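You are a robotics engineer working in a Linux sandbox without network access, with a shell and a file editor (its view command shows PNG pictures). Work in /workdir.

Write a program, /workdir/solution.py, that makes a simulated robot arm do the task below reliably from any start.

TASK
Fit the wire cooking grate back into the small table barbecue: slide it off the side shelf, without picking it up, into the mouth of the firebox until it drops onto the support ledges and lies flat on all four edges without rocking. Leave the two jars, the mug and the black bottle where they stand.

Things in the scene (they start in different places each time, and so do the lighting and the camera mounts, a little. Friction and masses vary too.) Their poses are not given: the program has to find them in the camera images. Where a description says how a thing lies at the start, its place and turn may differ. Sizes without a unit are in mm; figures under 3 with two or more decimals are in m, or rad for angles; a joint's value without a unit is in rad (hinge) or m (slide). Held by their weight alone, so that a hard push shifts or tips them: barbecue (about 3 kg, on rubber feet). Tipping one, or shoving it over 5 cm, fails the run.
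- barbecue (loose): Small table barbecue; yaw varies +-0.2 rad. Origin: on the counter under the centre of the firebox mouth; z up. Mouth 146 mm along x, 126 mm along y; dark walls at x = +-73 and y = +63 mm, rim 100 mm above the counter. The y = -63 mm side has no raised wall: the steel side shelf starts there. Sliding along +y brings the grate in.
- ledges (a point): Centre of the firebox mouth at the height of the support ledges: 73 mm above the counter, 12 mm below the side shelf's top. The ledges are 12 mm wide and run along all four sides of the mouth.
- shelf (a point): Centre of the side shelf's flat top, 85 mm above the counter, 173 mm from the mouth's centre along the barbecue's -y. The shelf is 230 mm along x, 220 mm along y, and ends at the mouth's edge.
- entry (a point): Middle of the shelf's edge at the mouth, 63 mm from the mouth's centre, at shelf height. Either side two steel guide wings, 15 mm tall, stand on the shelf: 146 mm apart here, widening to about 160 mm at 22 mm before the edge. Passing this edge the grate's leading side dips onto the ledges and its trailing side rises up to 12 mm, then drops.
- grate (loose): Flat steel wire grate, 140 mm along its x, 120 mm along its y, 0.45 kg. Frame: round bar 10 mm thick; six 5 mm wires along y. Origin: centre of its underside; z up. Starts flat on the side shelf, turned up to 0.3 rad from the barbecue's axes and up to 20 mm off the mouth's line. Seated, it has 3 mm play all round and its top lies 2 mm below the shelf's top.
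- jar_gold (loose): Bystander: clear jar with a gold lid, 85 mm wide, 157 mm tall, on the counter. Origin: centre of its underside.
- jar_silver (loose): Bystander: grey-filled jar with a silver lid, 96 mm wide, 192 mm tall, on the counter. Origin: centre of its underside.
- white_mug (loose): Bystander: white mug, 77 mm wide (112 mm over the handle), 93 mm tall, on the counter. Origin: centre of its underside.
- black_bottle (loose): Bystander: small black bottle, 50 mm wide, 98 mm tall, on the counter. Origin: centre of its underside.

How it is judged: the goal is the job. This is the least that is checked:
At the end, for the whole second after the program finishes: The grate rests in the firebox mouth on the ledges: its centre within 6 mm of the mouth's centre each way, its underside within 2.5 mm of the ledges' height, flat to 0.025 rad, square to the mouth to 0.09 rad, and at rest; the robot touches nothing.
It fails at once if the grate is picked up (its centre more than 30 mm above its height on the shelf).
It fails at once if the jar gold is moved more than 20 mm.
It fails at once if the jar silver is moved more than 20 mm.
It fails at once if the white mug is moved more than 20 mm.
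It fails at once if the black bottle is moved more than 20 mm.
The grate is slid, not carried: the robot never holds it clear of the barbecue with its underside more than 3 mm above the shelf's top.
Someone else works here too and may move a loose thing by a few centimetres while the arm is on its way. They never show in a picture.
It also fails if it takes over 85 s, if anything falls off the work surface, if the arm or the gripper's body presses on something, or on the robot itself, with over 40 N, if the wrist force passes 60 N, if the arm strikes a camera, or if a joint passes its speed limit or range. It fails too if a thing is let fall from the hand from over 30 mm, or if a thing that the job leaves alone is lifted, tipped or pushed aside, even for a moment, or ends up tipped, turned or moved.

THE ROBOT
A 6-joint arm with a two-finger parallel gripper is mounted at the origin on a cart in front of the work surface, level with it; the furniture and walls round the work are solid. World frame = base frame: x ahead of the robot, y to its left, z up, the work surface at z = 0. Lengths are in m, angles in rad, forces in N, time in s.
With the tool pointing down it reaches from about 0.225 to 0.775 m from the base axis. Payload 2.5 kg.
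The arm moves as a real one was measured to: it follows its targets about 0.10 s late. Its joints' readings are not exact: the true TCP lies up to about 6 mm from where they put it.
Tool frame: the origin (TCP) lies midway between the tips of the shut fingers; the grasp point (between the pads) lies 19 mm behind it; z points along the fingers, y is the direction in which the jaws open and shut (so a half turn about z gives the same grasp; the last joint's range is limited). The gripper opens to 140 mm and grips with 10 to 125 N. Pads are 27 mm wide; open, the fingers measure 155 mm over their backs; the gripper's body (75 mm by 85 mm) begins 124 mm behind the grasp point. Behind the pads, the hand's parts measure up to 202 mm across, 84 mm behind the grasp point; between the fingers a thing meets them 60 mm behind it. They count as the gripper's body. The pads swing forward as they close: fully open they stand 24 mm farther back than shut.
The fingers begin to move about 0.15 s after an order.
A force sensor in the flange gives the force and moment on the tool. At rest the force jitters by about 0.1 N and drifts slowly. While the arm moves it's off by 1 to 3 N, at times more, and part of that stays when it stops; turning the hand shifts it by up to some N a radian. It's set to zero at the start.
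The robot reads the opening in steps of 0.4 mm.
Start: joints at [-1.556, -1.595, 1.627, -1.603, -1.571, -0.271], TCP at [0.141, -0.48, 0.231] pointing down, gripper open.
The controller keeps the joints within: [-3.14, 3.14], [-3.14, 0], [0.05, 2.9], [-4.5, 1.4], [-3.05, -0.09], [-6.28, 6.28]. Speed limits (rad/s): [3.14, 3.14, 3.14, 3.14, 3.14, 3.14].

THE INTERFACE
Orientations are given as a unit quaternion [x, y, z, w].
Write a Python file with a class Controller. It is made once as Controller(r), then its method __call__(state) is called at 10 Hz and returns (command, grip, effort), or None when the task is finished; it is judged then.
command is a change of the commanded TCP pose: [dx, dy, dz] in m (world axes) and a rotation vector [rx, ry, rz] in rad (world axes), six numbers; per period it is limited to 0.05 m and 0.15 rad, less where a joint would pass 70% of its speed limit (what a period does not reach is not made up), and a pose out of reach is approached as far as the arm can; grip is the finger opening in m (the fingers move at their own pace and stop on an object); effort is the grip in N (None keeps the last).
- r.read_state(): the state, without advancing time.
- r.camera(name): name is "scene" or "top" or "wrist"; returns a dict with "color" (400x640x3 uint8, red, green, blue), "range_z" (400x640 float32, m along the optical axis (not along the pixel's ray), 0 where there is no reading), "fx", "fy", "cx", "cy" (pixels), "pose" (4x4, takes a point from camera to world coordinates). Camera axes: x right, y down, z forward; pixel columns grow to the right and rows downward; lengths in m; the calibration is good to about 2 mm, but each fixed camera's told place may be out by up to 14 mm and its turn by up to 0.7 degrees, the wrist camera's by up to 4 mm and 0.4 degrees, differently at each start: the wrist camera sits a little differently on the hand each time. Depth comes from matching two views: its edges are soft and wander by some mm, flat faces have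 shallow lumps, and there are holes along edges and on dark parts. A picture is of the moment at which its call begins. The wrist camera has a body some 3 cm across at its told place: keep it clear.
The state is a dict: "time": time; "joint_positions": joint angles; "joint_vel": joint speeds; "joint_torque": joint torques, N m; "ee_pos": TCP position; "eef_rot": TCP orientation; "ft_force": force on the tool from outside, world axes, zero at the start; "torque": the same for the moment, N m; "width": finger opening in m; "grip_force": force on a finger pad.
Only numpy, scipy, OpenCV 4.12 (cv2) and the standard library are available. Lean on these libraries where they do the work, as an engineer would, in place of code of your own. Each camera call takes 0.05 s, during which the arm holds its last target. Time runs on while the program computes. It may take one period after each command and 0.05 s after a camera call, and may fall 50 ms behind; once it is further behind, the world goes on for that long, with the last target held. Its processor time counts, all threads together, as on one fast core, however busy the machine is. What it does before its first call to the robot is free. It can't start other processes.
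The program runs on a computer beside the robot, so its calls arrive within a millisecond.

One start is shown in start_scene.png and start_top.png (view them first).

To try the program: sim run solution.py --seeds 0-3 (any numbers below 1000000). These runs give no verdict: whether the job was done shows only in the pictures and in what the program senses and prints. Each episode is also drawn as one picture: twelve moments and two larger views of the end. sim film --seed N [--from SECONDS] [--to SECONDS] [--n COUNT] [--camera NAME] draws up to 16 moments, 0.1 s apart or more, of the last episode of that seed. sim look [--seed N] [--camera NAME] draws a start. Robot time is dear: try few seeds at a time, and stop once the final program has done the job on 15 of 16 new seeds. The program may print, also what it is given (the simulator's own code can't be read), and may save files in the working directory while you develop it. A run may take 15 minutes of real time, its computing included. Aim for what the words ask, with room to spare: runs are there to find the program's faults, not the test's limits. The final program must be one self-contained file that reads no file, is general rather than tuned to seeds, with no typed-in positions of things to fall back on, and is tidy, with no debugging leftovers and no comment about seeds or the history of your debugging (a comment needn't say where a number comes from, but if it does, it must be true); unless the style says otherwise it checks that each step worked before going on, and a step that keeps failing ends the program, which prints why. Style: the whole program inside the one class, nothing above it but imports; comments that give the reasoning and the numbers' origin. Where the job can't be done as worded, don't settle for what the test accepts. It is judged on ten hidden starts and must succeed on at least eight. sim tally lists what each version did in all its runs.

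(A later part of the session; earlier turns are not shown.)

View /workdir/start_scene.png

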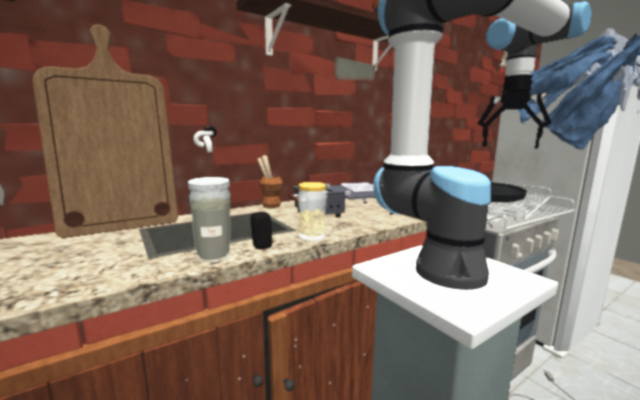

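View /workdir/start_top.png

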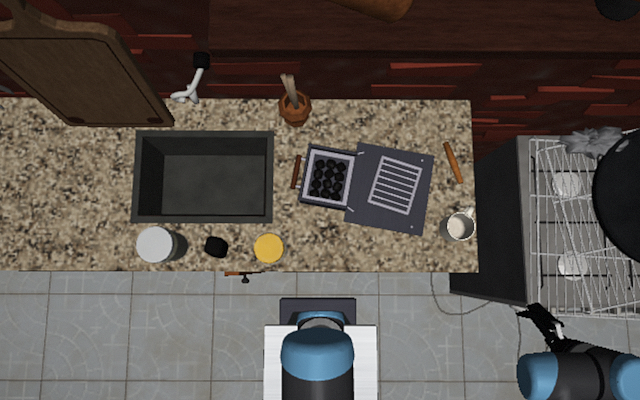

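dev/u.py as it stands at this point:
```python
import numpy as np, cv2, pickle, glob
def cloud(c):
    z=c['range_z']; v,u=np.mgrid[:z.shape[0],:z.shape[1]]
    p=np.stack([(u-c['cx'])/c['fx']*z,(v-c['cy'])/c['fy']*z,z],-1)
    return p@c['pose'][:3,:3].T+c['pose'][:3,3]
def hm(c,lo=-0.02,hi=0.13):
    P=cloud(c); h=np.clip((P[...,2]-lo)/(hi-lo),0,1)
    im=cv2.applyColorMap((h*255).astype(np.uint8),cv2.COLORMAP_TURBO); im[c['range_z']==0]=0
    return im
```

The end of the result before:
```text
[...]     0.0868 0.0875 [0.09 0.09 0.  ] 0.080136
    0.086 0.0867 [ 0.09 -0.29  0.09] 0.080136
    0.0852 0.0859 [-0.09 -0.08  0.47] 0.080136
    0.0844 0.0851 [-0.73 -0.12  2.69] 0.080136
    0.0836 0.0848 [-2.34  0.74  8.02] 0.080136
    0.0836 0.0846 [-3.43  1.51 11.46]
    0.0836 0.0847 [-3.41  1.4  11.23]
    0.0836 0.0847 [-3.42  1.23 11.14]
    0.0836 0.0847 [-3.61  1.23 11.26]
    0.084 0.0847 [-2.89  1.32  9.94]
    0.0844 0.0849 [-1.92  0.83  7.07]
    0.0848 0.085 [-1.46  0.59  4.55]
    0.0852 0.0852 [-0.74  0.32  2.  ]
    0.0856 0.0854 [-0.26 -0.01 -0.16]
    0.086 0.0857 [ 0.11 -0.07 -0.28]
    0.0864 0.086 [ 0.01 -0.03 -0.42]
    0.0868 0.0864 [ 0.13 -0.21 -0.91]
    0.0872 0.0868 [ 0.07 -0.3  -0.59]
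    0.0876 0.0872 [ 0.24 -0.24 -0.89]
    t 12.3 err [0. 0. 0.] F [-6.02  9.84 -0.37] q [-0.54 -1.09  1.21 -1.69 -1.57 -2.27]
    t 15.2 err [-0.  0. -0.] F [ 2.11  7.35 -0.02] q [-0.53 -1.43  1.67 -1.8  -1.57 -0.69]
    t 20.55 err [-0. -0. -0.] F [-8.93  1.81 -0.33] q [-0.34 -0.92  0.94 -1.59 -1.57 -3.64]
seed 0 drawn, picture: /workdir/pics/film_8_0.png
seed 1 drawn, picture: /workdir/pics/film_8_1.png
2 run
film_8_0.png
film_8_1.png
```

```bash
cd /workdir/dev; cat > v2.py <<'E'
from u import *
for k,f in enumerate(sorted(glob.glob('q_*.pkl'))):
    D=pickle.load(open(f,'rb'))
    ims=[c['color'][...,::-1] for t,c,s in D]+[hm(D[1][1],0.06,0.11),hm(D[4][1],0.06,0.11)]
    cv2.imwrite('w%d.png'%k,np.vstack([np.hstack(ims[i:i+3]) for i in (0,3,6)]))
E
python3 v2.py
```

View /workdir/dev/w0.png

View /workdir/dev/w1.png

View /workdir/pics/film_8_1.png

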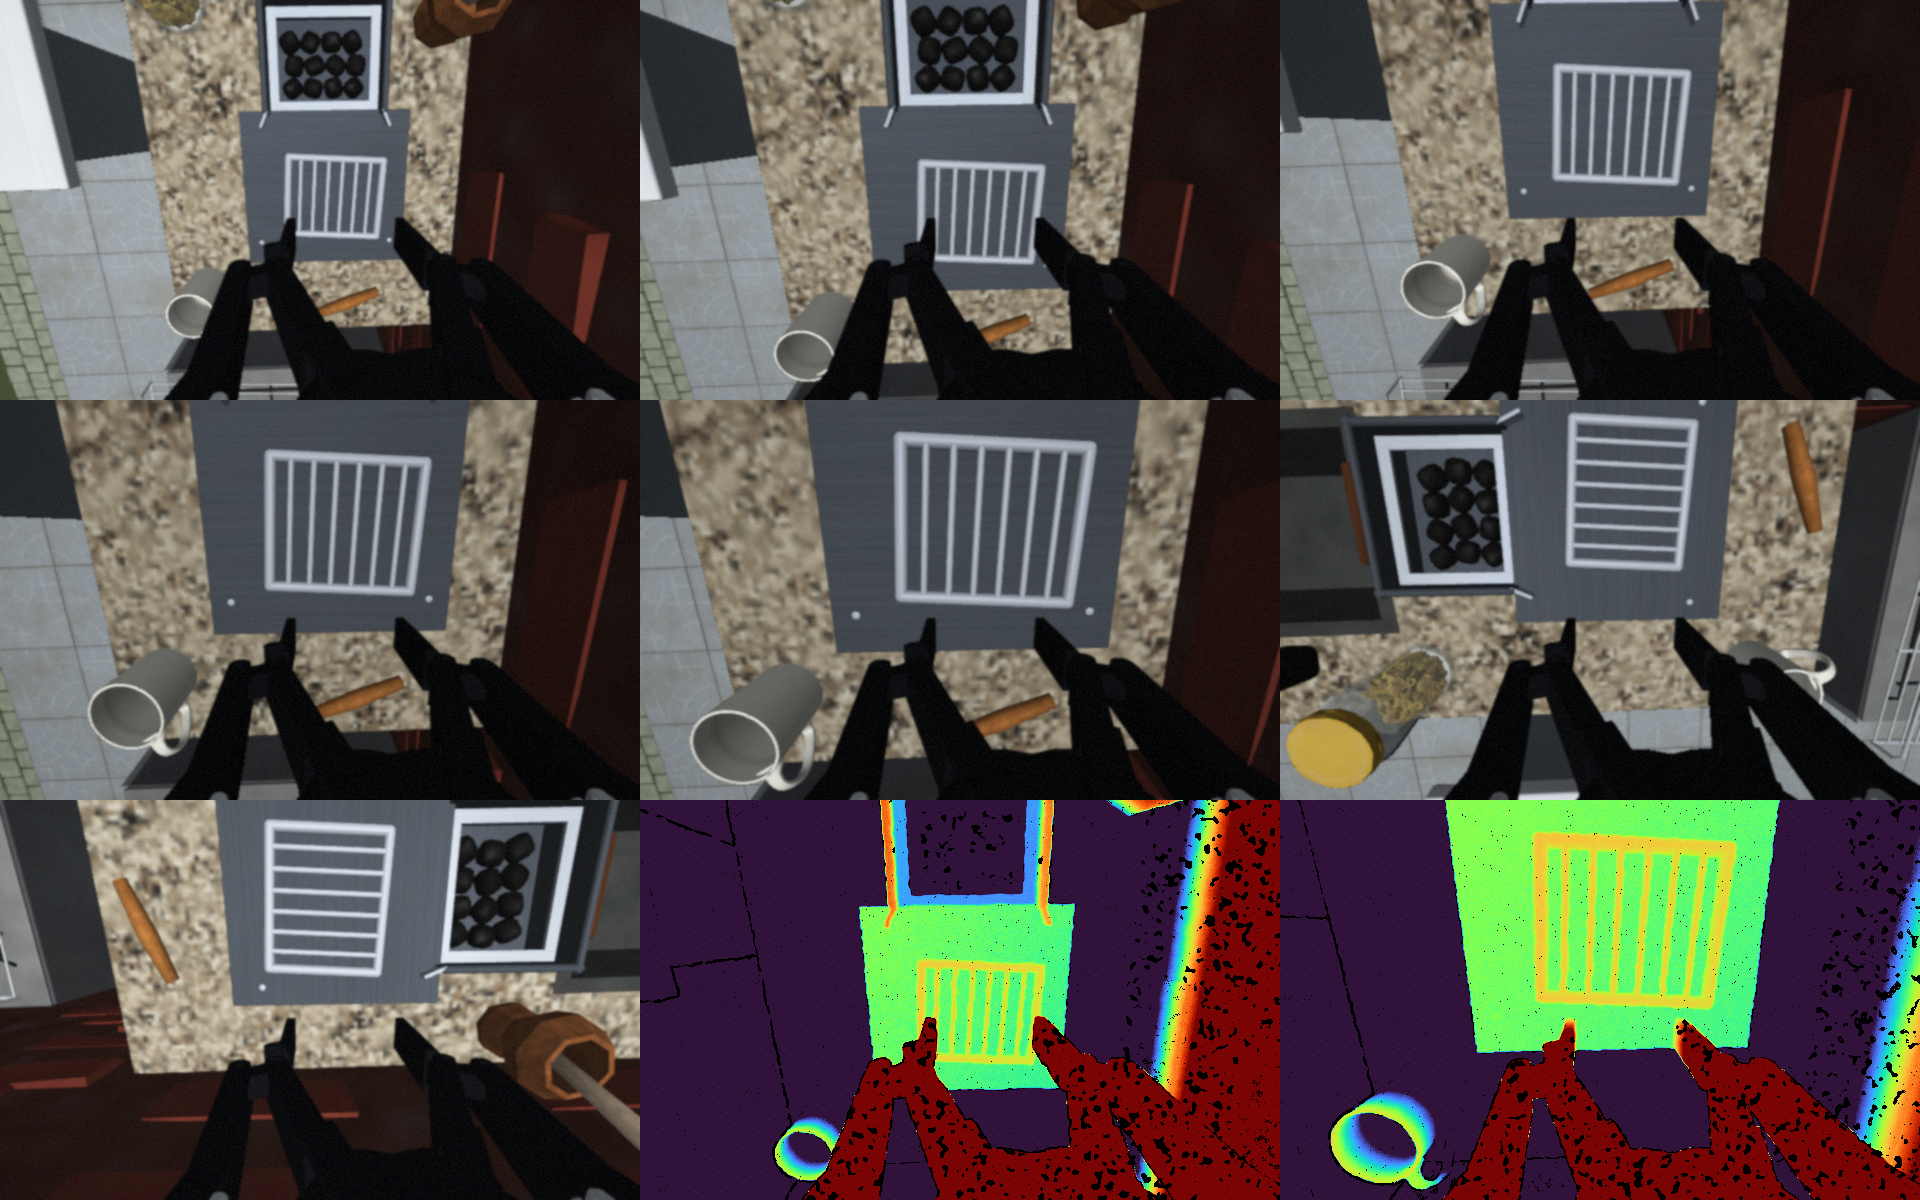

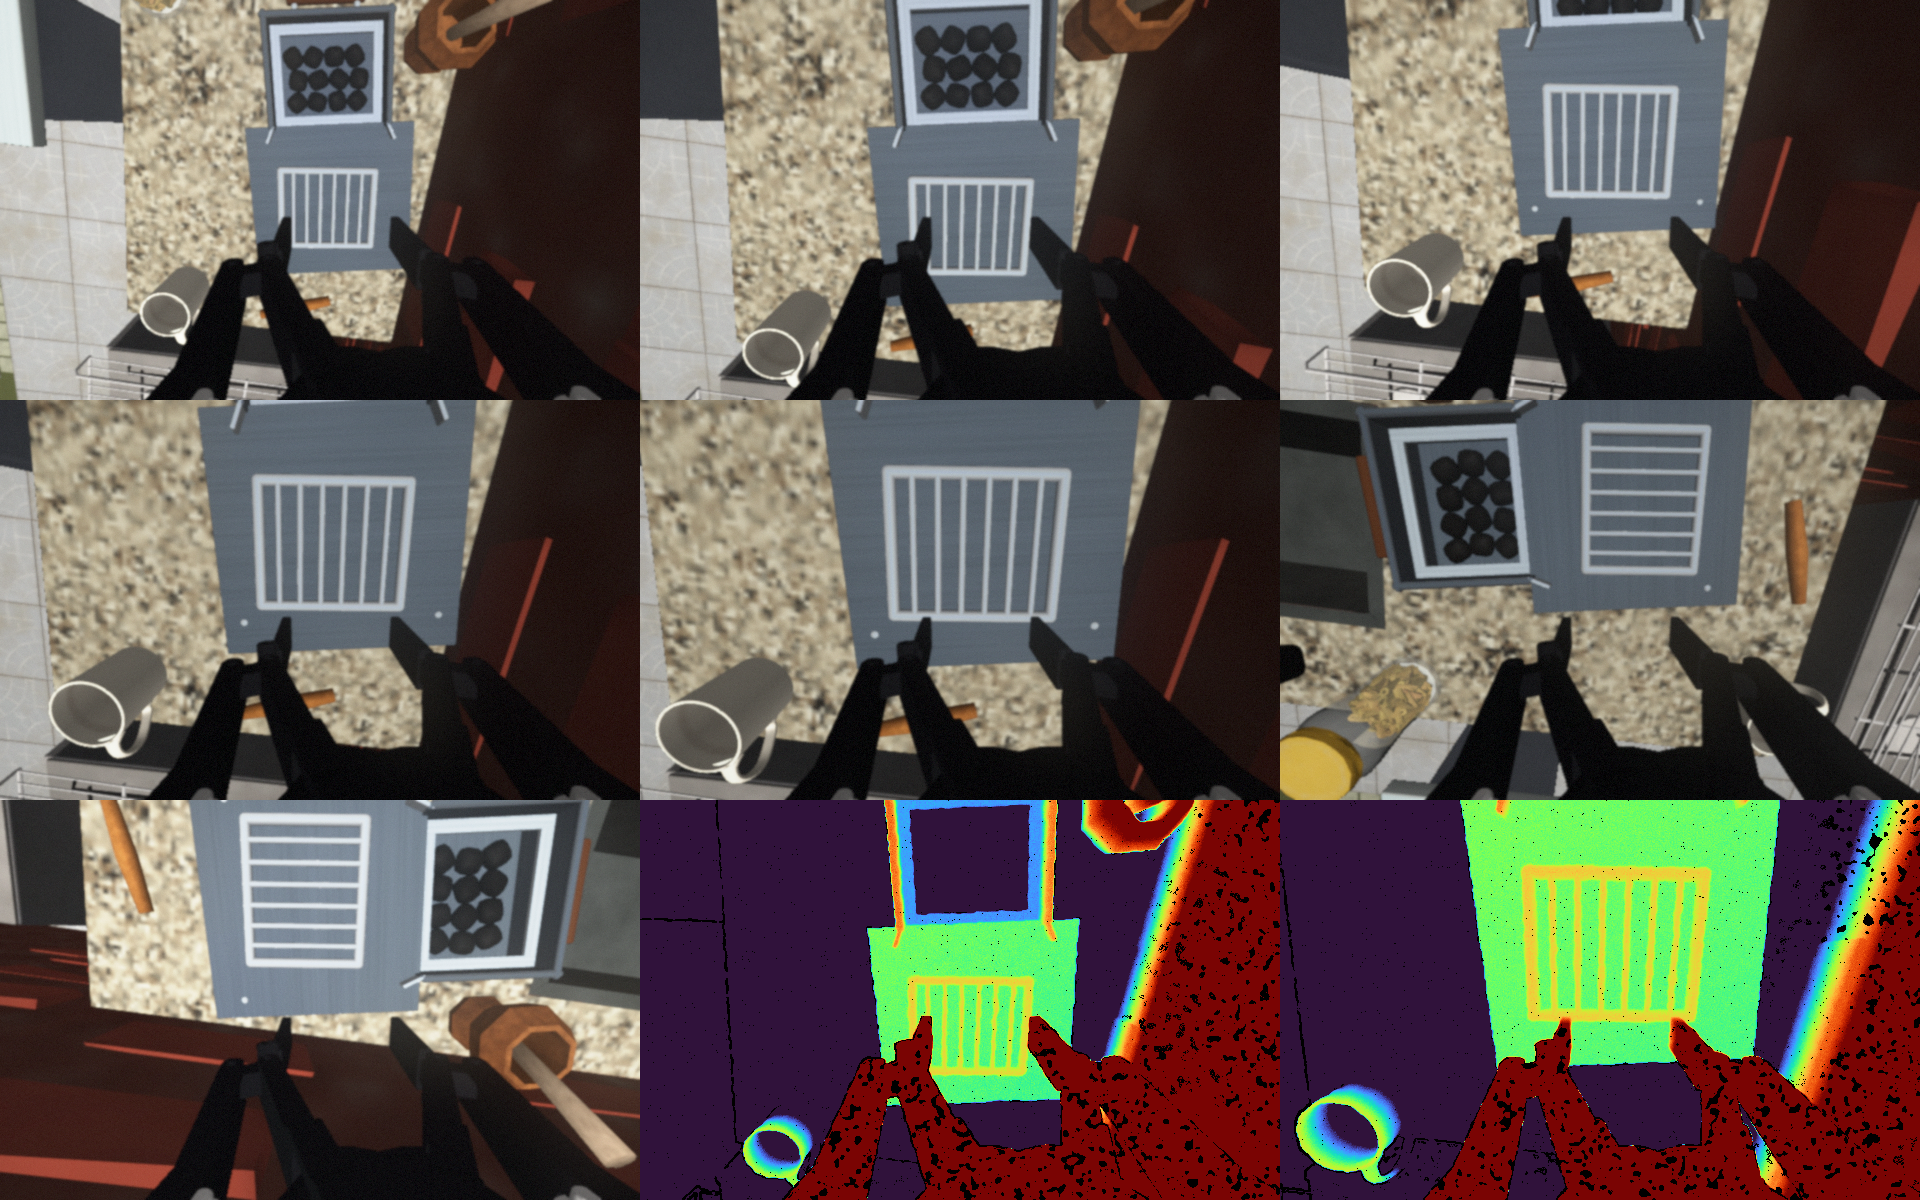

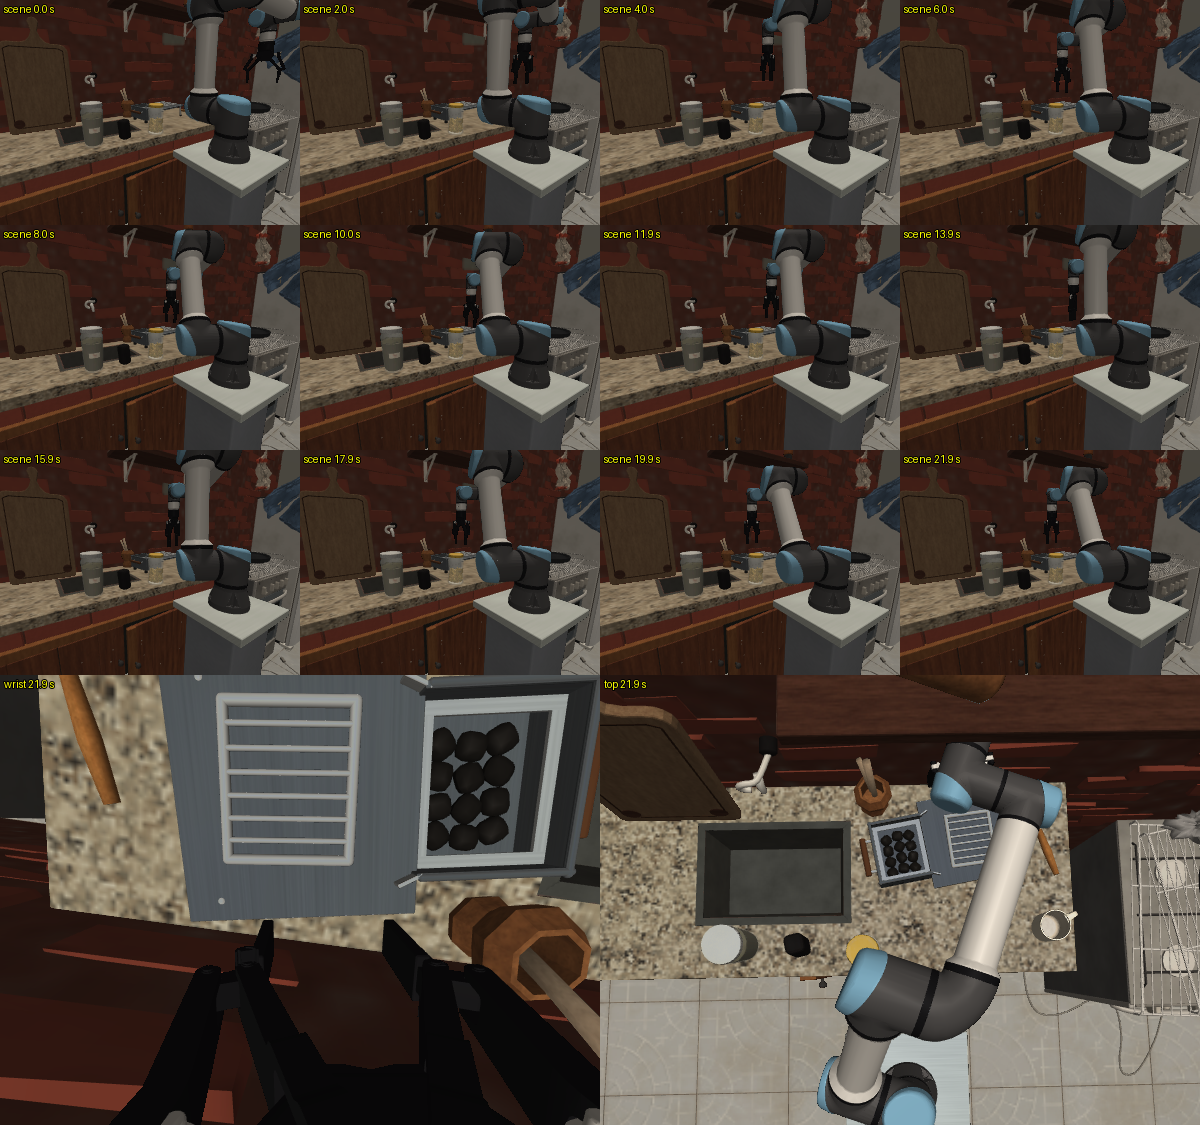

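```bash
cd /workdir/dev; cat > v3.py <<'E'
from u import *
for f in sorted(glob.glob('p_*.pkl')):
    c=pickle.load(open(f,'rb'))['top']; P=cloud(c)[c['range_z']>0]
    P=P[(P[:,1]>-0.3)&(P[:,1]<0.0)&(P[:,0]>0.3)]
    print([ (z,round(float(np.percentile(P[(P[:,2]>z)&(P[:,2]<z+.1),0],1)),3)) for z in (.15,.25,.35,.45,.55,.65,.75,.85) if ((P[:,2]>z)&(P[:,2]<z+.1)).sum()>20])
    S=P[(abs(P[:,2]-.09)<.02)&(P[:,0]<.78)]; print('  shelf approx',np.median(S,0).round(3))
c=pickle.load(open(f,'rb'))['scene']; P=cloud(c)[c['range_z']>0]
P=P[(P[:,1]>-0.4)&(P[:,1]<0.1)&(P[:,0]>0.5)]
for z in np.arange(.2,.9,.04):
    m=(P[:,2]>z)&(P[:,2]<z+.04)
    if m.sum()>5: Q=P[m]; i=np.argsort(Q[:,0])[3]; print(round(z,2),Q[i].round(3))
for f in sorted(glob.glob('q_*.pkl')):
    D=pickle.load(open(f,'rb'))
    c=D[1][1];P=cloud(c)[c['range_z']>0]; W=P[(P[:,0]>0.76)&(P[:,2]>0.03)&(P[:,1]<-0.03)]; print('wall',np.percentile(W[:,0],[1,50,99]))
    c=D[4][1];P=cloud(c)
    print((P[120,230:470:2,2]*1000).round(0).astype(int))
    print((P[20:230:2,320,2]*1000).round(0).astype(int))
E
python3 v3.py
```

```text
[(0.15, 0.824), (0.25, 0.811), (0.65, 0.624), (0.75, 0.624)]
  shelf approx [ 0.6   -0.176  0.095]
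[(0.15, 0.814), (0.25, 0.794), (0.65, 0.618), (0.75, 0.619)]
  shelf approx [ 0.585 -0.188  0.094]
[(0.15, 0.818), (0.25, 0.81), (0.65, 0.622), (0.75, 0.623)]
  shelf approx [ 0.59  -0.151  0.093]
[(0.15, 0.806), (0.25, 0.782), (0.65, 0.609), (0.75, 0.612)]
  shelf approx [ 0.637 -0.14   0.078]
[(0.15, 0.815), (0.25, 0.805), (0.65, 0.615), (0.75, 0.619)]
  shelf approx [ 0.637 -0.206  0.077]
[(0.15, 0.803), (0.25, 0.78), (0.65, 0.608), (0.75, 0.631)]
  shelf approx [ 0.463 -0.132  0.075]
0.2 [0.808 0.093 0.202]
0.24 [ 0.817 -0.237  0.244]
0.28 [ 0.819 -0.188  0.298]
0.32 [ 0.816 -0.089  0.352]
0.36 [ 0.814 -0.184  0.379]
0.4 [0.82  0.006 0.436]
0.44 [ 0.818 -0.368  0.476]
0.48 [ 0.815 -0.188  0.498]
0.52 [ 0.816 -0.138  0.553]
0.56 [0.816 0.055 0.599]
0.6 [0.789 0.05  0.639]
0.64 [0.732 0.052 0.676]
0.68 [0.681 0.051 0.716]
0.72 [ 0.615 -0.309  0.741]
0.76 [ 0.682 -0.37   0.787]
wall [0.81630364 0.8209356  0.82706502]
[84 82 83 83 82 83 82 81 83 83 84 82 89 92 92 93 91 91 89 83 82 82 83 80
 82 84 91 91 91 84 81 83 83 82 82 82 83 81 85 90 91 90 89 82 82 83 82 82
 82 82 81 83 90 91 90 87 82 82 82 81 82 81 81 81 82 90 90 90 87 82 82 81
 81 81 81 82 81 82 89 91 90 86 81 81 80 82 81 82 80 81 81 88 90 90 87 82
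 81 81 81 80 83 87 88 89 91 92 92 90 83 82 80 81 80 80 81 81 81 80 80 80]
[ 83  84  82  83  84  83  82  88  91  91  91  91  91  90  90  87  84  83
  81  82  82  81  82  83  81  82  82  83  82  82  81  82  82  82  81  82
  82  81  82  83  82  82  83  82  81  83  81  82  82  84  83  83  82  82
  82  82  82  82 300  82  82  83  83  83  80  80  81  82  81  82  81  81
  81  81  82  81  81  82  81  80  82  82  82  82  82  82  87  89  90  92
  92  91  88  82  81  81  80  82  81  82  81  80  81  81  81]
wall [0.80393761 0.81807172 0.82200614]
[ 83  82  82  82  82  80  86  91  91  92  92  91  92  87  83  83  82  83
  81  83  89  90  91  85  82  80  82  82  82  81  81  82  87  91  91  87
  83  82  82  81  81  81  82  81  83  90  91  90  82  83  82  81  81  82
  82  82  82  88  91  91  85  82  81  81  82  82  82  80  81  84  89  89
  90  84  81  82  81  81  81  81  81  82  89  89  91  85  81  80  81  80
  82  82  87  90  91  91  91  90  84  81  82  81  81  81  80  80  82  81
 310  80  82  82  81  82  80  81  82  81  81  81]
[ 82  82  81  81  82  81  81  84  82  82  82  83  81  82  81  81  82  82
  81  82  82  83  81  88  90  92  91  91  90  90  88  89  89  89  90  90
  90  89  90  89  91  90  90  90  90  92  92  91  91  90  90  90  90  90
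  90  90  88  90  89  90  90  91  90  89  90  91  91  90  90  92  92  91
  88  90  91  90  90  91  91  91  90  91  91  91 310  90  90  89  91  90
  91  91  89  91  91  90  91  90  92  91  89  82  80  82  82]
```

```bash
cd /workdir; cat > solution.py <<'E'
import cv2
import numpy as np
from scipy.optimize import least_squares
from scipy.spatial.transform import Rotation


class Controller:
    """Slides the cooking grate off the side shelf into the firebox.

    1. The top camera finds the shelf roughly; all finer measuring is done with the wrist camera,
       which sees grate and barbecue in one picture, so that its mounting error cancels.
    2. The grate is squared and centred by pinching its front and back bars and sliding it, pressed
       lightly onto the shelf. (Pushing it sideways instead would take the hand to the back wall.)
    3. The hand lets go and pushes the back bar with both fingertips, which leaves the grate free
       to follow the guide wings, dip onto the ledges and drop.
    4. A last picture must show all four bars at their seated height; if not, 2 or 3 is repeated.

    Planar poses are (x, y, yaw). self.barbecue is the mouth's centre in the world; self.grate is
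    in the barbecue's frame. Heights are counted from the shelf's top. Units: m, rad, N, s.
    """

    # Sizes from the task description.
    SHELF_HEIGHT = 0.085
    SHELF_Y = -0.173
    SHELF_HALF = np.array([0.115, 0.110])
    MOUTH_HALF = np.array([0.073, 0.063])
    WING_Y = -0.085                        # the wings begin 22 mm before the mouth's edge
    LEDGE = -0.012
    GRATE_HALF = np.array([0.070, 0.060])
    BAR = 0.010
    WIRE = 0.005
    PAD_HALF = 0.0135
    PERIOD = 0.1

    # The hand's x axis, which the wrist camera sits on, as a turn from the barbecue's x axis.
    PINCH_YAW = np.pi                      # jaws along y, camera on the side away from the wall
    PUSH_YAW = np.pi / 2                   # jaws along x, camera ahead, over the grate
    OPEN = 0.140                           # 10 mm clear of the grate on each side
    PUSH_OPENING = 0.080                   # wide enough to steer, well inside the wings
    GRIP = 25.0                            # on 27 mm pads, ample torque to turn 0.45 kg on steel

    VIEW_HEIGHT = 0.115                    # 200 mm over the counter: clears the 192 mm jar
    HOVER_HEIGHT = 0.030                   # clears the rim (15 mm) and a tipped grate (22 mm)
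    TIP_GAP = 0.002                        # clear of the shelf, yet below the bar's middle
    STALL_FORCE = 10.0                     # a third of the barbecue's weight: its feet still hold
    MAX_STEPS = 6
    LAST_START = 64.0                      # a step takes under 20 s, and 85 s are allowed

    def __init__(self, r):
        self.r = r
        self.state = None
        self.target = None                 # commanded TCP pose (x, y, z, yaw), pointing down
        self.opening = self.OPEN
        self.barbecue = None
        self.shelf_z = None
        self.grate = None
        self.bar_heights = None
        self.plan = self.job()

    def __call__(self, state):
        self.state = state
        command = next(self.plan, None)
        return None if command is None else (command, self.opening, self.GRIP)

    def say(self, text):
        print(f"[{self.state['time']:5.1f} s] {text}")

    # ---------------------------------------------------------------- the job

    def job(self):
        """Generator of one command per period."""
        hand_x = Rotation.from_quat(self.state["eef_rot"]).apply([1, 0, 0])
        self.target = np.append(self.state["ee_pos"], np.arctan2(hand_x[1], hand_x[0]))
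        try:
            self.find_barbecue()
            yield from self.view_from((0, self.SHELF_Y, self.PINCH_YAW))
            steps = 0
            while not self.seated():
                if steps == self.MAX_STEPS or self.state["time"] > self.LAST_START:
                    raise RuntimeError(f"not seated after {steps} steps; {self.describe()}")
                self.say(self.describe())
                yield from self.push_in() if self.lined_up() else self.line_up()
                steps += 1
            self.say(f"Done, the grate is seated; {self.describe()}")
        except RuntimeError as error:
            self.say(f"Giving up: {error}")
            if self.shelf_z is not None:
                yield from self.rise()

    def describe(self):
        x, y, yaw = self.grate
        return (f"grate at x {x * 1e3:.1f} mm, y {y * 1e3:.1f} mm, yaw {yaw:.3f} rad, "
                f"bar tops at {np.round(self.bar_heights * 1e3, 1)} mm")

    def seated(self):
        """Within the mouth's 3 mm play (plus 2 mm for measuring), with all four bars down."""
        down = np.abs(self.bar_heights - (self.LEDGE + self.BAR)) < 0.002
        return np.abs(self.grate[:2]).max() < 0.005 and abs(self.grate[2]) < 0.07 and down.all()

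    def lined_up(self):
        """Whether a straight push will take the grate in."""
        x, y, yaw = self.grate
        if y + self.GRATE_HALF[1] > -self.MOUTH_HALF[1] + self.BAR:
            return True                    # its nose is between the walls, which now guide it
        # The wings catch a corner up to 10 mm off; ask for 4. Farther back than 15 mm behind the
        # shelf's centre, the fingertips would have no shelf to feel behind the grate.
        return abs(x) + self.GRATE_HALF[1] * abs(yaw) < 0.004 and y > self.SHELF_Y - 0.015

    def line_up(self):
        """Pinch the grate and slide it on the shelf until it faces the mouth squarely."""
        self.opening = self.OPEN
        if not (yield from self.land(lambda: self.grate + (0, 0, self.PINCH_YAW))):
            return
        # The tips swing down as they close: start higher by as much, and close gently.
        length = 2 * self.GRATE_HALF[1]
        yield from self.shift(self.tip_retreat(self.OPEN) - self.tip_retreat(length))
        unloaded = yield from self.mean_force()
        for self.opening in np.linspace(self.OPEN, length - 0.004, 9):
            yield from self.wait(1)
        yield from self.wait(5)
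        if abs(self.state["width"] - length) < 0.003 and self.state["grip_force"] > 3:
            # 10 mm ahead of the shelf's centre: room for the fingers behind, wings still clear.
            goal = self.hand_pose((0, self.SHELF_Y + 0.010, self.PINCH_YAW), 0)
            yield from self.slide(goal, unloaded)
        else:
            self.say(f"the pinch missed (opening {self.state['width'] * 1e3:.1f} mm)")
        for self.opening in np.linspace(self.state["width"], self.OPEN, 5):
            yield from self.wait(1)
        yield from self.wait(3)
        yield from self.rise()
        self.look()

    def push_in(self):
        """Push the back bar until the grate's centre is at the mouth's centre."""
        self.opening = self.PUSH_OPENING
        reach = self.GRATE_HALF[1] + self.PAD_HALF      # from the TCP to a pushed grate's centre
        # Land 10 mm behind the bar: the wrist camera may be off by about 6 mm on the shelf.
        landed = yield from self.land(lambda: self.grate * (1, 1, 0) + (0, -reach - 0.010, self.PUSH_YAW))
        if landed and self.lined_up():
            unloaded = yield from self.mean_force()
            # Take up the gap and stop short of the wings. With the bar against the fingers, a new
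            # picture gives the way still to go free of the camera's mounting error.
            gate = self.WING_Y - self.GRATE_HALF[1] - 0.007
            free = yield from self.push(0.010 + max(gate - self.grate[1], 0.006), 0.02, unloaded)
            self.look()
            if free and self.lined_up():
                # The back bar falls off the shelf in the last 8 mm: take the end slowly.
                way = -self.grate[1]
                slow = min(way, 0.015)
                free = yield from self.push(way - slow, 0.025, unloaded)
                if free:
                    yield from self.push(slow, 0.01, unloaded)
            # Back off, so that the rising pads cannot take the bar up with them.
            yield from self.move(self.target - 0.006 * self.forward(), speed=0.03)
        yield from self.rise()
        # Puts the camera over the grate, with the shelf still in view as the height reference.
        yield from self.view_from((0, self.grate[1] / 2 - 0.050, self.PUSH_YAW))

    def view_from(self, pose):
        yield from self.move(self.hand_pose(pose, self.VIEW_HEIGHT))
        self.look()

    def land(self, spot):
        """Bring the fingertips to TIP_GAP above the shelf at spot(); returns whether it worked.

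        Things may be moved while the arm is on its way, so the hand goes down only once a picture
        taken from just above the spot confirms it.
        """
        for _ in range(4):
            yield from self.move(self.hand_pose(spot(), self.HOVER_HEIGHT))
            self.look()
            error = self.hand_pose(spot(), self.HOVER_HEIGHT) - self.target
            if np.hypot(*error[:2]) < 0.002 and abs(error[3]) < 0.02:
                break
        else:
            raise RuntimeError("the grate's measured place does not settle")

        # Camera and joints give the height only to some mm, so the shelf is found by touch. The
        # slow part begins above the grate's top, and the contact is stiff (measured: 10 N per mm).
        expected = self.shelf_z - self.tip_retreat(self.opening)
        yield from self.shift(expected + self.BAR + 0.005 - self.target[2])
        unloaded = yield from self.mean_force()
        while self.state["ft_force"][2] - unloaded[2] < 2.5 and self.target[2] > expected - 0.008:
            yield self.step(np.array([0, 0, -0.0006, 0]))
        pressed = (yield from self.mean_force())[2] - unloaded[2]
        touched = self.state["ee_pos"][2]
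        # The camera's height is good to 4 mm; a tip on the grate would be 10 mm too high.
        if pressed < 1.5 or touched - expected > 0.0055:
            self.say(f"the shelf was not felt where expected ({(touched - expected) * 1e3:.1f} mm)")
            yield from self.rise()
            self.look()
            return False
        yield from self.shift(touched + self.TIP_GAP - self.target[2])
        return True

    def slide(self, goal, unloaded):
        """Slide the pinched grate to the goal, keeping 3 N on it so that it never leaves the shelf."""
        start_z = self.target[2]
        way = (goal - self.target) * (1, 1, 0, 1)
        for share in np.append(np.zeros(4), self.profile(way, speed=0.02, turn=0.2)):
            force = self.state["ft_force"] - unloaded
            if np.hypot(*force[:2]) > self.STALL_FORCE:
                self.say("the grate caught while being lined up")
                return
            # A third of the 10 N per mm contact stiffness per period, and never over 1 mm in all.
            z = np.clip(self.target[2] + (force[2] - 3.0) / 30e3, start_z - 0.001, start_z + 0.001)
            yield self.step(way * share + (0, 0, z - self.target[2], 0))
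        yield from self.wait(2)

    def push(self, distance, speed, unloaded):
        """Advance along the barbecue's y; returns False if something resists."""
        periods = int(np.ceil(distance / (speed * self.PERIOD)))
        for _ in range(periods):
            force = np.linalg.norm(self.state["ft_force"] - unloaded)
            if force > self.STALL_FORCE:
                self.say(f"the push met {force:.0f} N")
                yield self.step(-2 * speed * self.PERIOD * self.forward())   # undo the arm's lag
                yield from self.wait(2)
                return False
            yield self.step(distance / periods * self.forward())
        yield from self.wait(2)
        return True

    # ----------------------------------------------------------------- motion

    @staticmethod
    def tip_retreat(opening):
        """How far the fingertips stand behind the TCP.

        The pads swing on an arc: a 100 mm link starting 0.049 rad inward gives the described
        24 mm at 140 mm opening.
        """
        start = -0.049
        return 0.1 * (np.cos(start) - np.sqrt(1 - (np.sin(start) + opening / 0.2) ** 2))

    def hand_pose(self, pose, height):
        """TCP pose in the world for a planar pose in the barbecue's frame."""
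        x, y = self.to_outer(np.array(pose[:2]), self.barbecue)
        return np.array([x, y, self.shelf_z + height, self.barbecue[2] + pose[2]])

    def forward(self):
        return np.array([-np.sin(self.barbecue[2]), np.cos(self.barbecue[2]), 0, 0])

    def step(self, change):
        self.target = self.target + change
        return np.array([*change[:3], 0, 0, change[3]])

    def wait(self, periods):
        for _ in range(periods):
            yield np.zeros(6)

    def mean_force(self):
        """Force at rest. It is taken anew before each contact: turning the hand shifts its zero."""
        readings = []
        for _ in range(3):
            yield from self.wait(1)
            readings.append(self.state["ft_force"])
        return np.mean(readings, axis=0)

    def profile(self, way, speed, turn):
        """Each period's share of a cosine-shaped move with the given peak speeds."""
        duration = np.pi / 2 * max(np.linalg.norm(way[:3]) / speed, abs(way[3]) / turn)
        periods = max(int(np.ceil(duration / self.PERIOD)), 2)
        return np.diff(1 - np.cos(np.linspace(0, np.pi, periods + 1))) / 2

    def move(self, goal, speed=0.2):
        """Straight move, slow enough that the controller never clips a step."""
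        way = goal - self.target
        for share in self.profile(way, speed, turn=1.4):
            yield self.step(way * share)
        yield from self.wait(3)
        miss = np.linalg.norm(self.state["ee_pos"] - self.target[:3])
        if miss > 0.005:
            raise RuntimeError(f"the arm stopped {miss * 1e3:.0f} mm short of its goal")

    def shift(self, dz):
        yield from self.move(self.target + (0, 0, dz, 0), speed=0.08)

    def rise(self):
        dz = self.shelf_z + self.HOVER_HEIGHT - self.target[2]
        if dz > 0.001:
            yield from self.shift(dz)

    # ------------------------------------------------------------- perception

    @staticmethod
    def to_outer(points, pose):
        c, s = np.cos(pose[2]), np.sin(pose[2])
        return points @ np.array([[c, s], [-s, c]]) + pose[:2]

    @staticmethod
    def to_inner(points, pose):
        c, s = np.cos(pose[2]), np.sin(pose[2])
        return (points - pose[:2]) @ np.array([[c, -s], [s, c]])

    def shelf_shape(self, points):
        """Distance inside (+) or outside (-) the shelf, for points about its centre."""
        margin = self.SHELF_HALF - np.abs(points)
        return np.minimum(margin[..., 0], margin[..., 1])

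    def grate_shape(self, points):
        """Distance inside (+) or outside (-) the grate's metal, for points about its centre."""
        margin = self.GRATE_HALF - np.abs(points)
        inside = np.minimum(margin[..., 0], margin[..., 1])
        pitch = (2 * self.GRATE_HALF[0] - self.BAR) / 7          # six wires make seven gaps
        wires = self.WIRE / 2 - np.abs(points[..., 0] % pitch - pitch / 2)
        return np.minimum(inside, np.maximum(self.BAR - inside, wires))

    def cloud(self, name):
        """The camera's place and its depth readings as world points."""
        image = self.r.camera(name)
        v, u = np.nonzero(image["range_z"])
        z = image["range_z"][v, u]
        points = np.column_stack([(u - image["cx"]) / image["fx"] * z, (v - image["cy"]) / image["fy"] * z, z])
        eye = image["pose"][:3, 3]
        return eye, points @ image["pose"][:3, :3].T + eye

    @staticmethod
    def sight_lines(eye, points, heights, level):
        """Where the lines of sight to the points cross a level; this removes parallax."""
        depth = eye[2] - points[:, 2]
        return eye[:2] + (points[:, :2] - eye[:2]) * (1 + (heights - level) / depth)[:, None]

    def match(self, xy, votes, shape, half, centre, reach, yaws, cell):
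        """Planar pose of a shape from points that vote for it (+1) or against it (-1).

        Hidden parts cast no vote, so the fingers may cover some of it. Template matching within
        reach of the centre gives a start; least squares along the outline refines it. Returns the
        pose and the share of votes near the outline that agree with it.
        """
        radius = int((np.hypot(*half) + 0.01) / cell)
        middle = radius + int(reach / cell)
        size = 2 * middle + 1
        cells = np.rint((xy - centre) / cell).astype(int) + middle
        near = ((cells >= 0) & (cells < size)).all(axis=1)
        xy, votes, index = xy[near], votes[near], cells[near] @ (size, 1)
        grid = np.bincount(index, votes, size * size) / np.maximum(np.bincount(index, None, size * size), 1)
        grid = grid.reshape(size, size).astype(np.float32)
        offsets = np.moveaxis(np.mgrid[-radius:radius + 1, -radius:radius + 1], 0, -1) * cell
        best, pose = -np.inf, None
        for yaw in yaws:
            template = (shape(self.to_inner(offsets, (0, 0, yaw))) > 0).astype(np.float32)
            _, score, _, (col, row) = cv2.minMaxLoc(cv2.matchTemplate(grid, template, cv2.TM_CCORR))
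            if score > best:
                best, pose = score, np.append(centre + (np.array([row, col]) + radius - middle) * cell, yaw)

        near = np.abs(shape(self.to_inner(xy, pose))) < 4 * cell
        xy, votes = xy[near], votes[near]
        if min((votes > 0).sum(), (votes < 0).sum()) < 200:
            return pose, 0.0

        def disagreement(p):
            return np.tanh(shape(self.to_inner(xy, p)) / (0.75 * cell)) - votes

        pose = least_squares(disagreement, pose, x_scale=(1, 1, 10), ftol=1e-4, max_nfev=15).x
        agree = np.abs(disagreement(pose)) < 1
        return pose, min(agree[votes > 0].mean(), agree[votes < 0].mean())

    def match_shelf(self, eye, points, heights, band, centre, reach, yaws, cell):
        """Set the barbecue's pose from the shelf's outline; points above the shelf say nothing."""
        seen = heights < band
        xy = self.sight_lines(eye, points[seen], heights[seen], 0)
        votes = np.where(heights[seen] > -band, 1.0, -1.0)
        pose, quality = self.match(xy, votes, self.shelf_shape, self.SHELF_HALF, centre, reach, yaws, cell)
        if quality < 0.75:
            raise RuntimeError(f"the barbecue's shelf is not recognised (match {quality:.2f})")
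        self.barbecue = np.append(self.to_outer(np.array([0, -self.SHELF_Y]), pose), pose[2])

    def find_barbecue(self):
        """Search the top camera's picture over the arm's reach ahead of it."""
        eye, points = self.cloud("top")
        # This camera's told place is some mm out, so heights are taken from the counter it sees.
        counter = np.median(points[np.abs(points[:, 2]) < 0.04, 2])
        heights = points[:, 2] - counter - self.SHELF_HEIGHT
        self.match_shelf(eye, points, heights, 0.015, np.array([0.5, 0.0]), 0.5,
                         np.arange(-0.3, 0.31, 0.05), cell=0.004)
        self.shelf_z = self.SHELF_HEIGHT

    def look(self):
        """Measure barbecue and grate anew with the wrist camera."""
        eye, points = self.cloud("wrist")
        centre = self.to_outer(np.array([0, self.SHELF_Y]), self.barbecue)

        # The shelf's plane, as reference for heights. The shrinking band sheds the grate.
        top = points[(self.shelf_shape(self.to_inner(points[:, :2], (*centre, self.barbecue[2]))) > 0)
                     & (np.abs(points[:, 2] - self.shelf_z) < 0.025)]
        if len(top) < 2000:
            raise RuntimeError("the wrist camera does not see the shelf")
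        design = np.column_stack([top[:, :2] - centre, np.ones(len(top))])
        plane = np.array([0, 0, np.median(top[:, 2])])
        for band in (0.005, 0.003, 0.002):
            flat = np.abs(top[:, 2] - design @ plane) < band
            plane = np.linalg.lstsq(design[flat], top[flat, 2], rcond=None)[0]
        self.shelf_z = plane[2]
        heights = points[:, 2] - (points[:, :2] - centre) @ plane[:2] - plane[2]

        # 80 mm covers the top camera's error plus a shove of a few centimetres.
        self.match_shelf(eye, points, heights, 0.004, centre, 0.08,
                         self.barbecue[2] + np.arange(-0.24, 0.25, 0.04), cell=0.002)
        self.match_grate(eye, points, heights)

    def match_grate(self, eye, points, heights):
        """Set the grate's pose and bar heights from what stands above the shelf or the ledges."""
        local = self.to_inner(points[:, :2], self.barbecue)
        x, y = np.abs(local[:, 0]), local[:, 1]
        # Depth edges are soft, so 3 mm are left out along the walls, wings and the shelf's edge.
        edge = -self.MOUTH_HALF[1]
        inner = self.MOUTH_HALF - 0.003
        in_mouth = (x < inner[0]) & (np.abs(y) < inner[1])
        on_wings = (x > inner[0]) & (y > self.WING_Y - 0.003)
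        on_shelf = (self.shelf_shape(local - (0, self.SHELF_Y)) > -0.02) & (y < edge) & ~on_wings
        seen = (in_mouth | on_shelf) & (heights < 0.025)         # anything higher is the hand
        points, heights, local = points[seen], heights[seen], local[seen]
        metal = heights > np.where(in_mouth[seen], self.LEDGE, 0) + self.BAR / 2
        if metal.sum() < 500:
            raise RuntimeError("the grate is not to be seen")

        level = np.median(heights[metal]) - self.WIRE / 2        # about where its outline lies
        xy = self.to_inner(self.sight_lines(eye, points, heights, level), self.barbecue)
        self.grate, quality = self.match(xy, np.where(metal, 1.0, -1.0), self.grate_shape, self.GRATE_HALF,
                                         np.median(local[metal], axis=0), 0.06,
                                         np.arange(-0.6, 0.61, 0.04), cell=0.002)
        if quality < 0.65:
            raise RuntimeError(f"the grate is not recognised (match {quality:.2f})")

        # Height along the crown of each bar: -x, +x, back, front.
        own = self.to_inner(local, self.grate)
        crown = self.GRATE_HALF - self.BAR / 2
        bars = [(np.abs(own[:, axis] - side * crown[axis]) < 0.002) & (np.abs(own[:, 1 - axis]) < crown[1 - axis])
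                for axis in (0, 1) for side in (-1, 1)]
        self.bar_heights = np.array([np.median(heights[bar]) if bar.any() else np.nan for bar in bars])
E
cat > dev/off.py <<'E'
import sys,time; sys.path.insert(0,'..')
from u import *
from solution import Controller
cv2.setNumThreads(1)
class Rb:
    def camera(s,n): return s.c
class C(Controller):
    def match(s,*a,**k):
        p,q=super().match(*a,**k); s.q.append(round(q,2)); return p,q
r=Rb(); B=[]
for f in sorted(glob.glob('p_*.pkl')):
    r.c=pickle.load(open(f,'rb'))['top']; c=C(r); c.q=[]; t=time.process_time(); c.find_barbecue(); print(c.barbecue.round(4),c.q,round(time.process_time()-t,3)); B.append(c.barbecue)
for f,g in zip(sorted(glob.glob('q_*.pkl')),[(0.5938,-0.155,-0.013),(0.641,-0.141,0.16)]):
    D=pickle.load(open(f,'rb'))
    for tag,cam,st in D:
        r.c=cam; c=C(r); c.q=[]; c.barbecue=np.append(c.to_outer(np.array([0,.173]),np.array(g)),g[2])+(0.03,-0.04,0.05); c.shelf_z=.085
        t=time.process_time(); c.look(); print(tag,c.barbecue.round(4),round(c.shelf_z,4),c.describe(),c.q,round(time.process_time()-t,3))
E
cd dev; OMP_NUM_THREADS=1 python3 off.py
```

```text
[ 0.6001 -0.0108 -0.0068] [np.float64(0.91)] 0.067
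[ 0.58   -0.0337  0.0334] [np.float64(0.87)] 0.047
[ 0.5979  0.018  -0.0371] [np.float64(0.91)] 0.064
[0.6092 0.0295 0.1743] [np.float64(0.87)] 0.042
[ 0.6552 -0.0606 -0.0927] [np.float64(0.88)] 0.04
[0.4539 0.0419 0.0651] [np.float64(0.88)] 0.04
hi [0.5819 0.0134 0.0123] 0.0802 grate at x 10.8 mm, y -182.3 mm, yaw -0.068 rad, bar tops at [9.3 9.6 9.5 9.5] mm [np.float64(0.86), np.float64(0.92)] 0.121
mid [0.5825 0.0132 0.0079] 0.0803 grate at x 11.4 mm, y -182.3 mm, yaw -0.064 rad, bar tops at [9.6 9.7 9.4 9.7] mm [np.float64(0.88), np.float64(0.92)] 0.119
back [0.5816 0.0128 0.0008] 0.0808 grate at x 12.1 mm, y -181.8 mm, yaw -0.056 rad, bar tops at [9.7 9.7 9.6 9.7] mm [np.float64(0.83), np.float64(0.93)] 0.12
backlow [0.5822 0.0148 0.0007] 0.0809 grate at x 11.7 mm, y -183.8 mm, yaw -0.055 rad, bar tops at [9.5 9.7 9.7 9.7] mm [np.float64(0.89), np.float64(0.93)] 0.14
touch [0.5823 0.0148 0.0017] 0.081 grate at x 11.5 mm, y -183.9 mm, yaw -0.056 rad, bar tops at [9.7 9.7 9.7 9.7] mm [np.float64(0.9), np.float64(0.93)] 0.162
side+ [0.5831 0.0201 0.0014] 0.0796 grate at x 10.4 mm, y -182.6 mm, yaw -0.057 rad, bar tops at [9.6 9.6 9.7 9.6] mm [np.float64(0.91), np.float64(0.93)] 0.125
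side- [5.86e-01 1.29e-02 1.00e-04] 0.0811 grate at x 13.4 mm, y -182.5 mm, yaw -0.056 rad, bar tops at [9.7 9.7 9.6 9.6] mm [np.float64(0.9), np.float64(0.93)] 0.138
hi [0.6083 0.0055 0.2072] 0.0809 grate at x -7.7 mm, y -180.1 mm, yaw -0.058 rad, bar tops at [9.4 9.8 9.2 9.6] mm [np.float64(0.84), np.float64(0.93)] 0.109
mid [0.6087 0.0052 0.2053] 0.0807 grate at x -7.5 mm, y -179.9 mm, yaw -0.057 rad, bar tops at [9.5 9.8 9.6 9.7] mm [np.float64(0.87), np.float64(0.92)] 0.116
back [0.6081 0.0046 0.1999] 0.0813 grate at x -7.5 mm, y -179.6 mm, yaw -0.055 rad, bar tops at [9.5 9.6 9.6 9.7] mm [np.float64(0.86), np.float64(0.93)] 0.125
backlow [0.6064 0.0047 0.209 ] 0.0812 grate at x -7.5 mm, y -180.1 mm, yaw -0.063 rad, bar tops at [9.7 9.6 9.6 9.7] mm [np.float64(0.83), np.float64(0.93)] 0.132
touch [0.6078 0.007  0.2004] 0.0812 grate at x -7.9 mm, y -182.3 mm, yaw -0.053 rad, bar tops at [9.6 9.7 9.8 9.7] mm [np.float64(0.88), np.float64(0.93)] 0.143
side+ [0.6119 0.0157 0.1998] 0.08 grate at x -9.4 mm, y -180.4 mm, yaw -0.053 rad, bar tops at [9.6 9.8 9.6 9.7] mm [np.float64(0.89), np.float64(0.94)] 0.127
side- [0.6158 0.0019 0.1964] 0.0811 grate at x -5.6 mm, y -180.4 mm, yaw -0.048 rad, bar tops at [9.6 9.7 9.7 9.7] mm [np.float64(0.89), np.float64(0.93)] 0.129
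```

```bash
cd /workdir/dev; cat > off2.py <<'E'
import sys,time; sys.path.insert(0,'..')
from u import *
from solution import Controller
from scipy.optimize import least_squares, minimize
class Rb:
    def camera(s,n): return s.c
class C(Controller):
    def match(s,xy,votes,shape,half,centre,reach,yaws,cell):
        p,q=super().match(xy,votes,shape,half,centre,reach,yaws,cell)
        n=np.abs(shape(s.to_inner(xy,p)))<4*cell
        f=lambda a: np.tanh((shape(s.to_inner(xy[n],a))+a[3])/(.75*cell))-votes[n]
        r=least_squares(f,np.append(p,0),x_scale=(1,1,10,1),ftol=1e-10)
        print('   ',(r.x-np.append(p,0)).round(4),r.nfev,end='')
        if half[0]>.1:
            L=s.to_inner(xy,p); im=np.full((560,560,3),128,np.uint8); ij=np.rint(L*2000+280).astype(int); ok=((ij>=0)&(ij<560)).all(1)
            for d in ((0,0),(1,0),(0,1),(1,1)):
              k=np.clip(ij[ok]+d,0,559); im[559-k[:,1],k[:,0]]=np.where(votes[ok,None]>0,255,0)
            cv2.rectangle(im,(50,59),(510,499),(0,0,255),1); ims.append(im)
        return p,q
r=Rb(); ims=[]
for f,g in zip(sorted(glob.glob('q_*.pkl')),[(0.5938,-0.155,-0.013),(0.641,-0.141,0.16)]):
    D=pickle.load(open(f,'rb'))
    for tag,cam,st in D:
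        r.c=cam; c=C(r); c.q=[]; c.barbecue=np.append(c.to_outer(np.array([0,.173]),np.array(g)),g[2])+(0.03,-0.04,0.05); c.shelf_z=.085
        c.look(); print(tag)
cv2.imwrite('a.png',np.vstack([np.hstack([ims[i] for i in k]) for k in ((0,2,5),(7,10,13))]))
E
python3 off2.py
```

View /workdir/dev/a.png

```text
    [-0.0008  0.0008 -0.0079 -0.0018] 11    [-0.      0.     -0.     -0.0002] 9hi
    [-0.0006  0.001  -0.0073 -0.0016] 11    [-0.      0.     -0.0002 -0.0002] 9mid
    [ 0.      0.0008  0.0004 -0.0015] 12    [-0.      0.      0.     -0.0001] 9back
    [-0.0003 -0.0015 -0.0003 -0.0015] 16    [-0.      0.      0.     -0.0001] 9backlow
    [-0.0003 -0.0014 -0.0001 -0.0014] 17    [-0.      0.      0.     -0.0001] 9touch
    [-0.0012  0.0001  0.     -0.0012] 13    [ 0.      0.     -0.     -0.0001] 9side+
    [ 0.0013  0.0001  0.0003 -0.0013] 12    [ 0.     -0.      0.     -0.0002] 9side-
    [-0.0004  0.0011 -0.0061 -0.002 ] 12    [-0.      0.     -0.0001 -0.0002] 9hi
    [-0.0006  0.001  -0.0067 -0.0018] 10    [-0.      0.      0.0001 -0.0001] 9mid
    [-0.0003  0.001   0.0009 -0.0018] 12    [-0.      0.     -0.0001 -0.0002] 9back
    [-0.0002  0.0005 -0.0063 -0.0017] 15    [ 0.      0.     -0.     -0.0002] 10backlow
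    [ 0.     -0.0017  0.0006 -0.0017] 16    [ 0.      0.      0.     -0.0001] 9touch
    [-0.0014 -0.0002  0.0009 -0.0014] 14    [ 0.     -0.      0.     -0.0002] 10side+
    [ 0.0015  0.0004  0.0026 -0.0015] 12    [-0.     -0.      0.     -0.0001] 10side-
```

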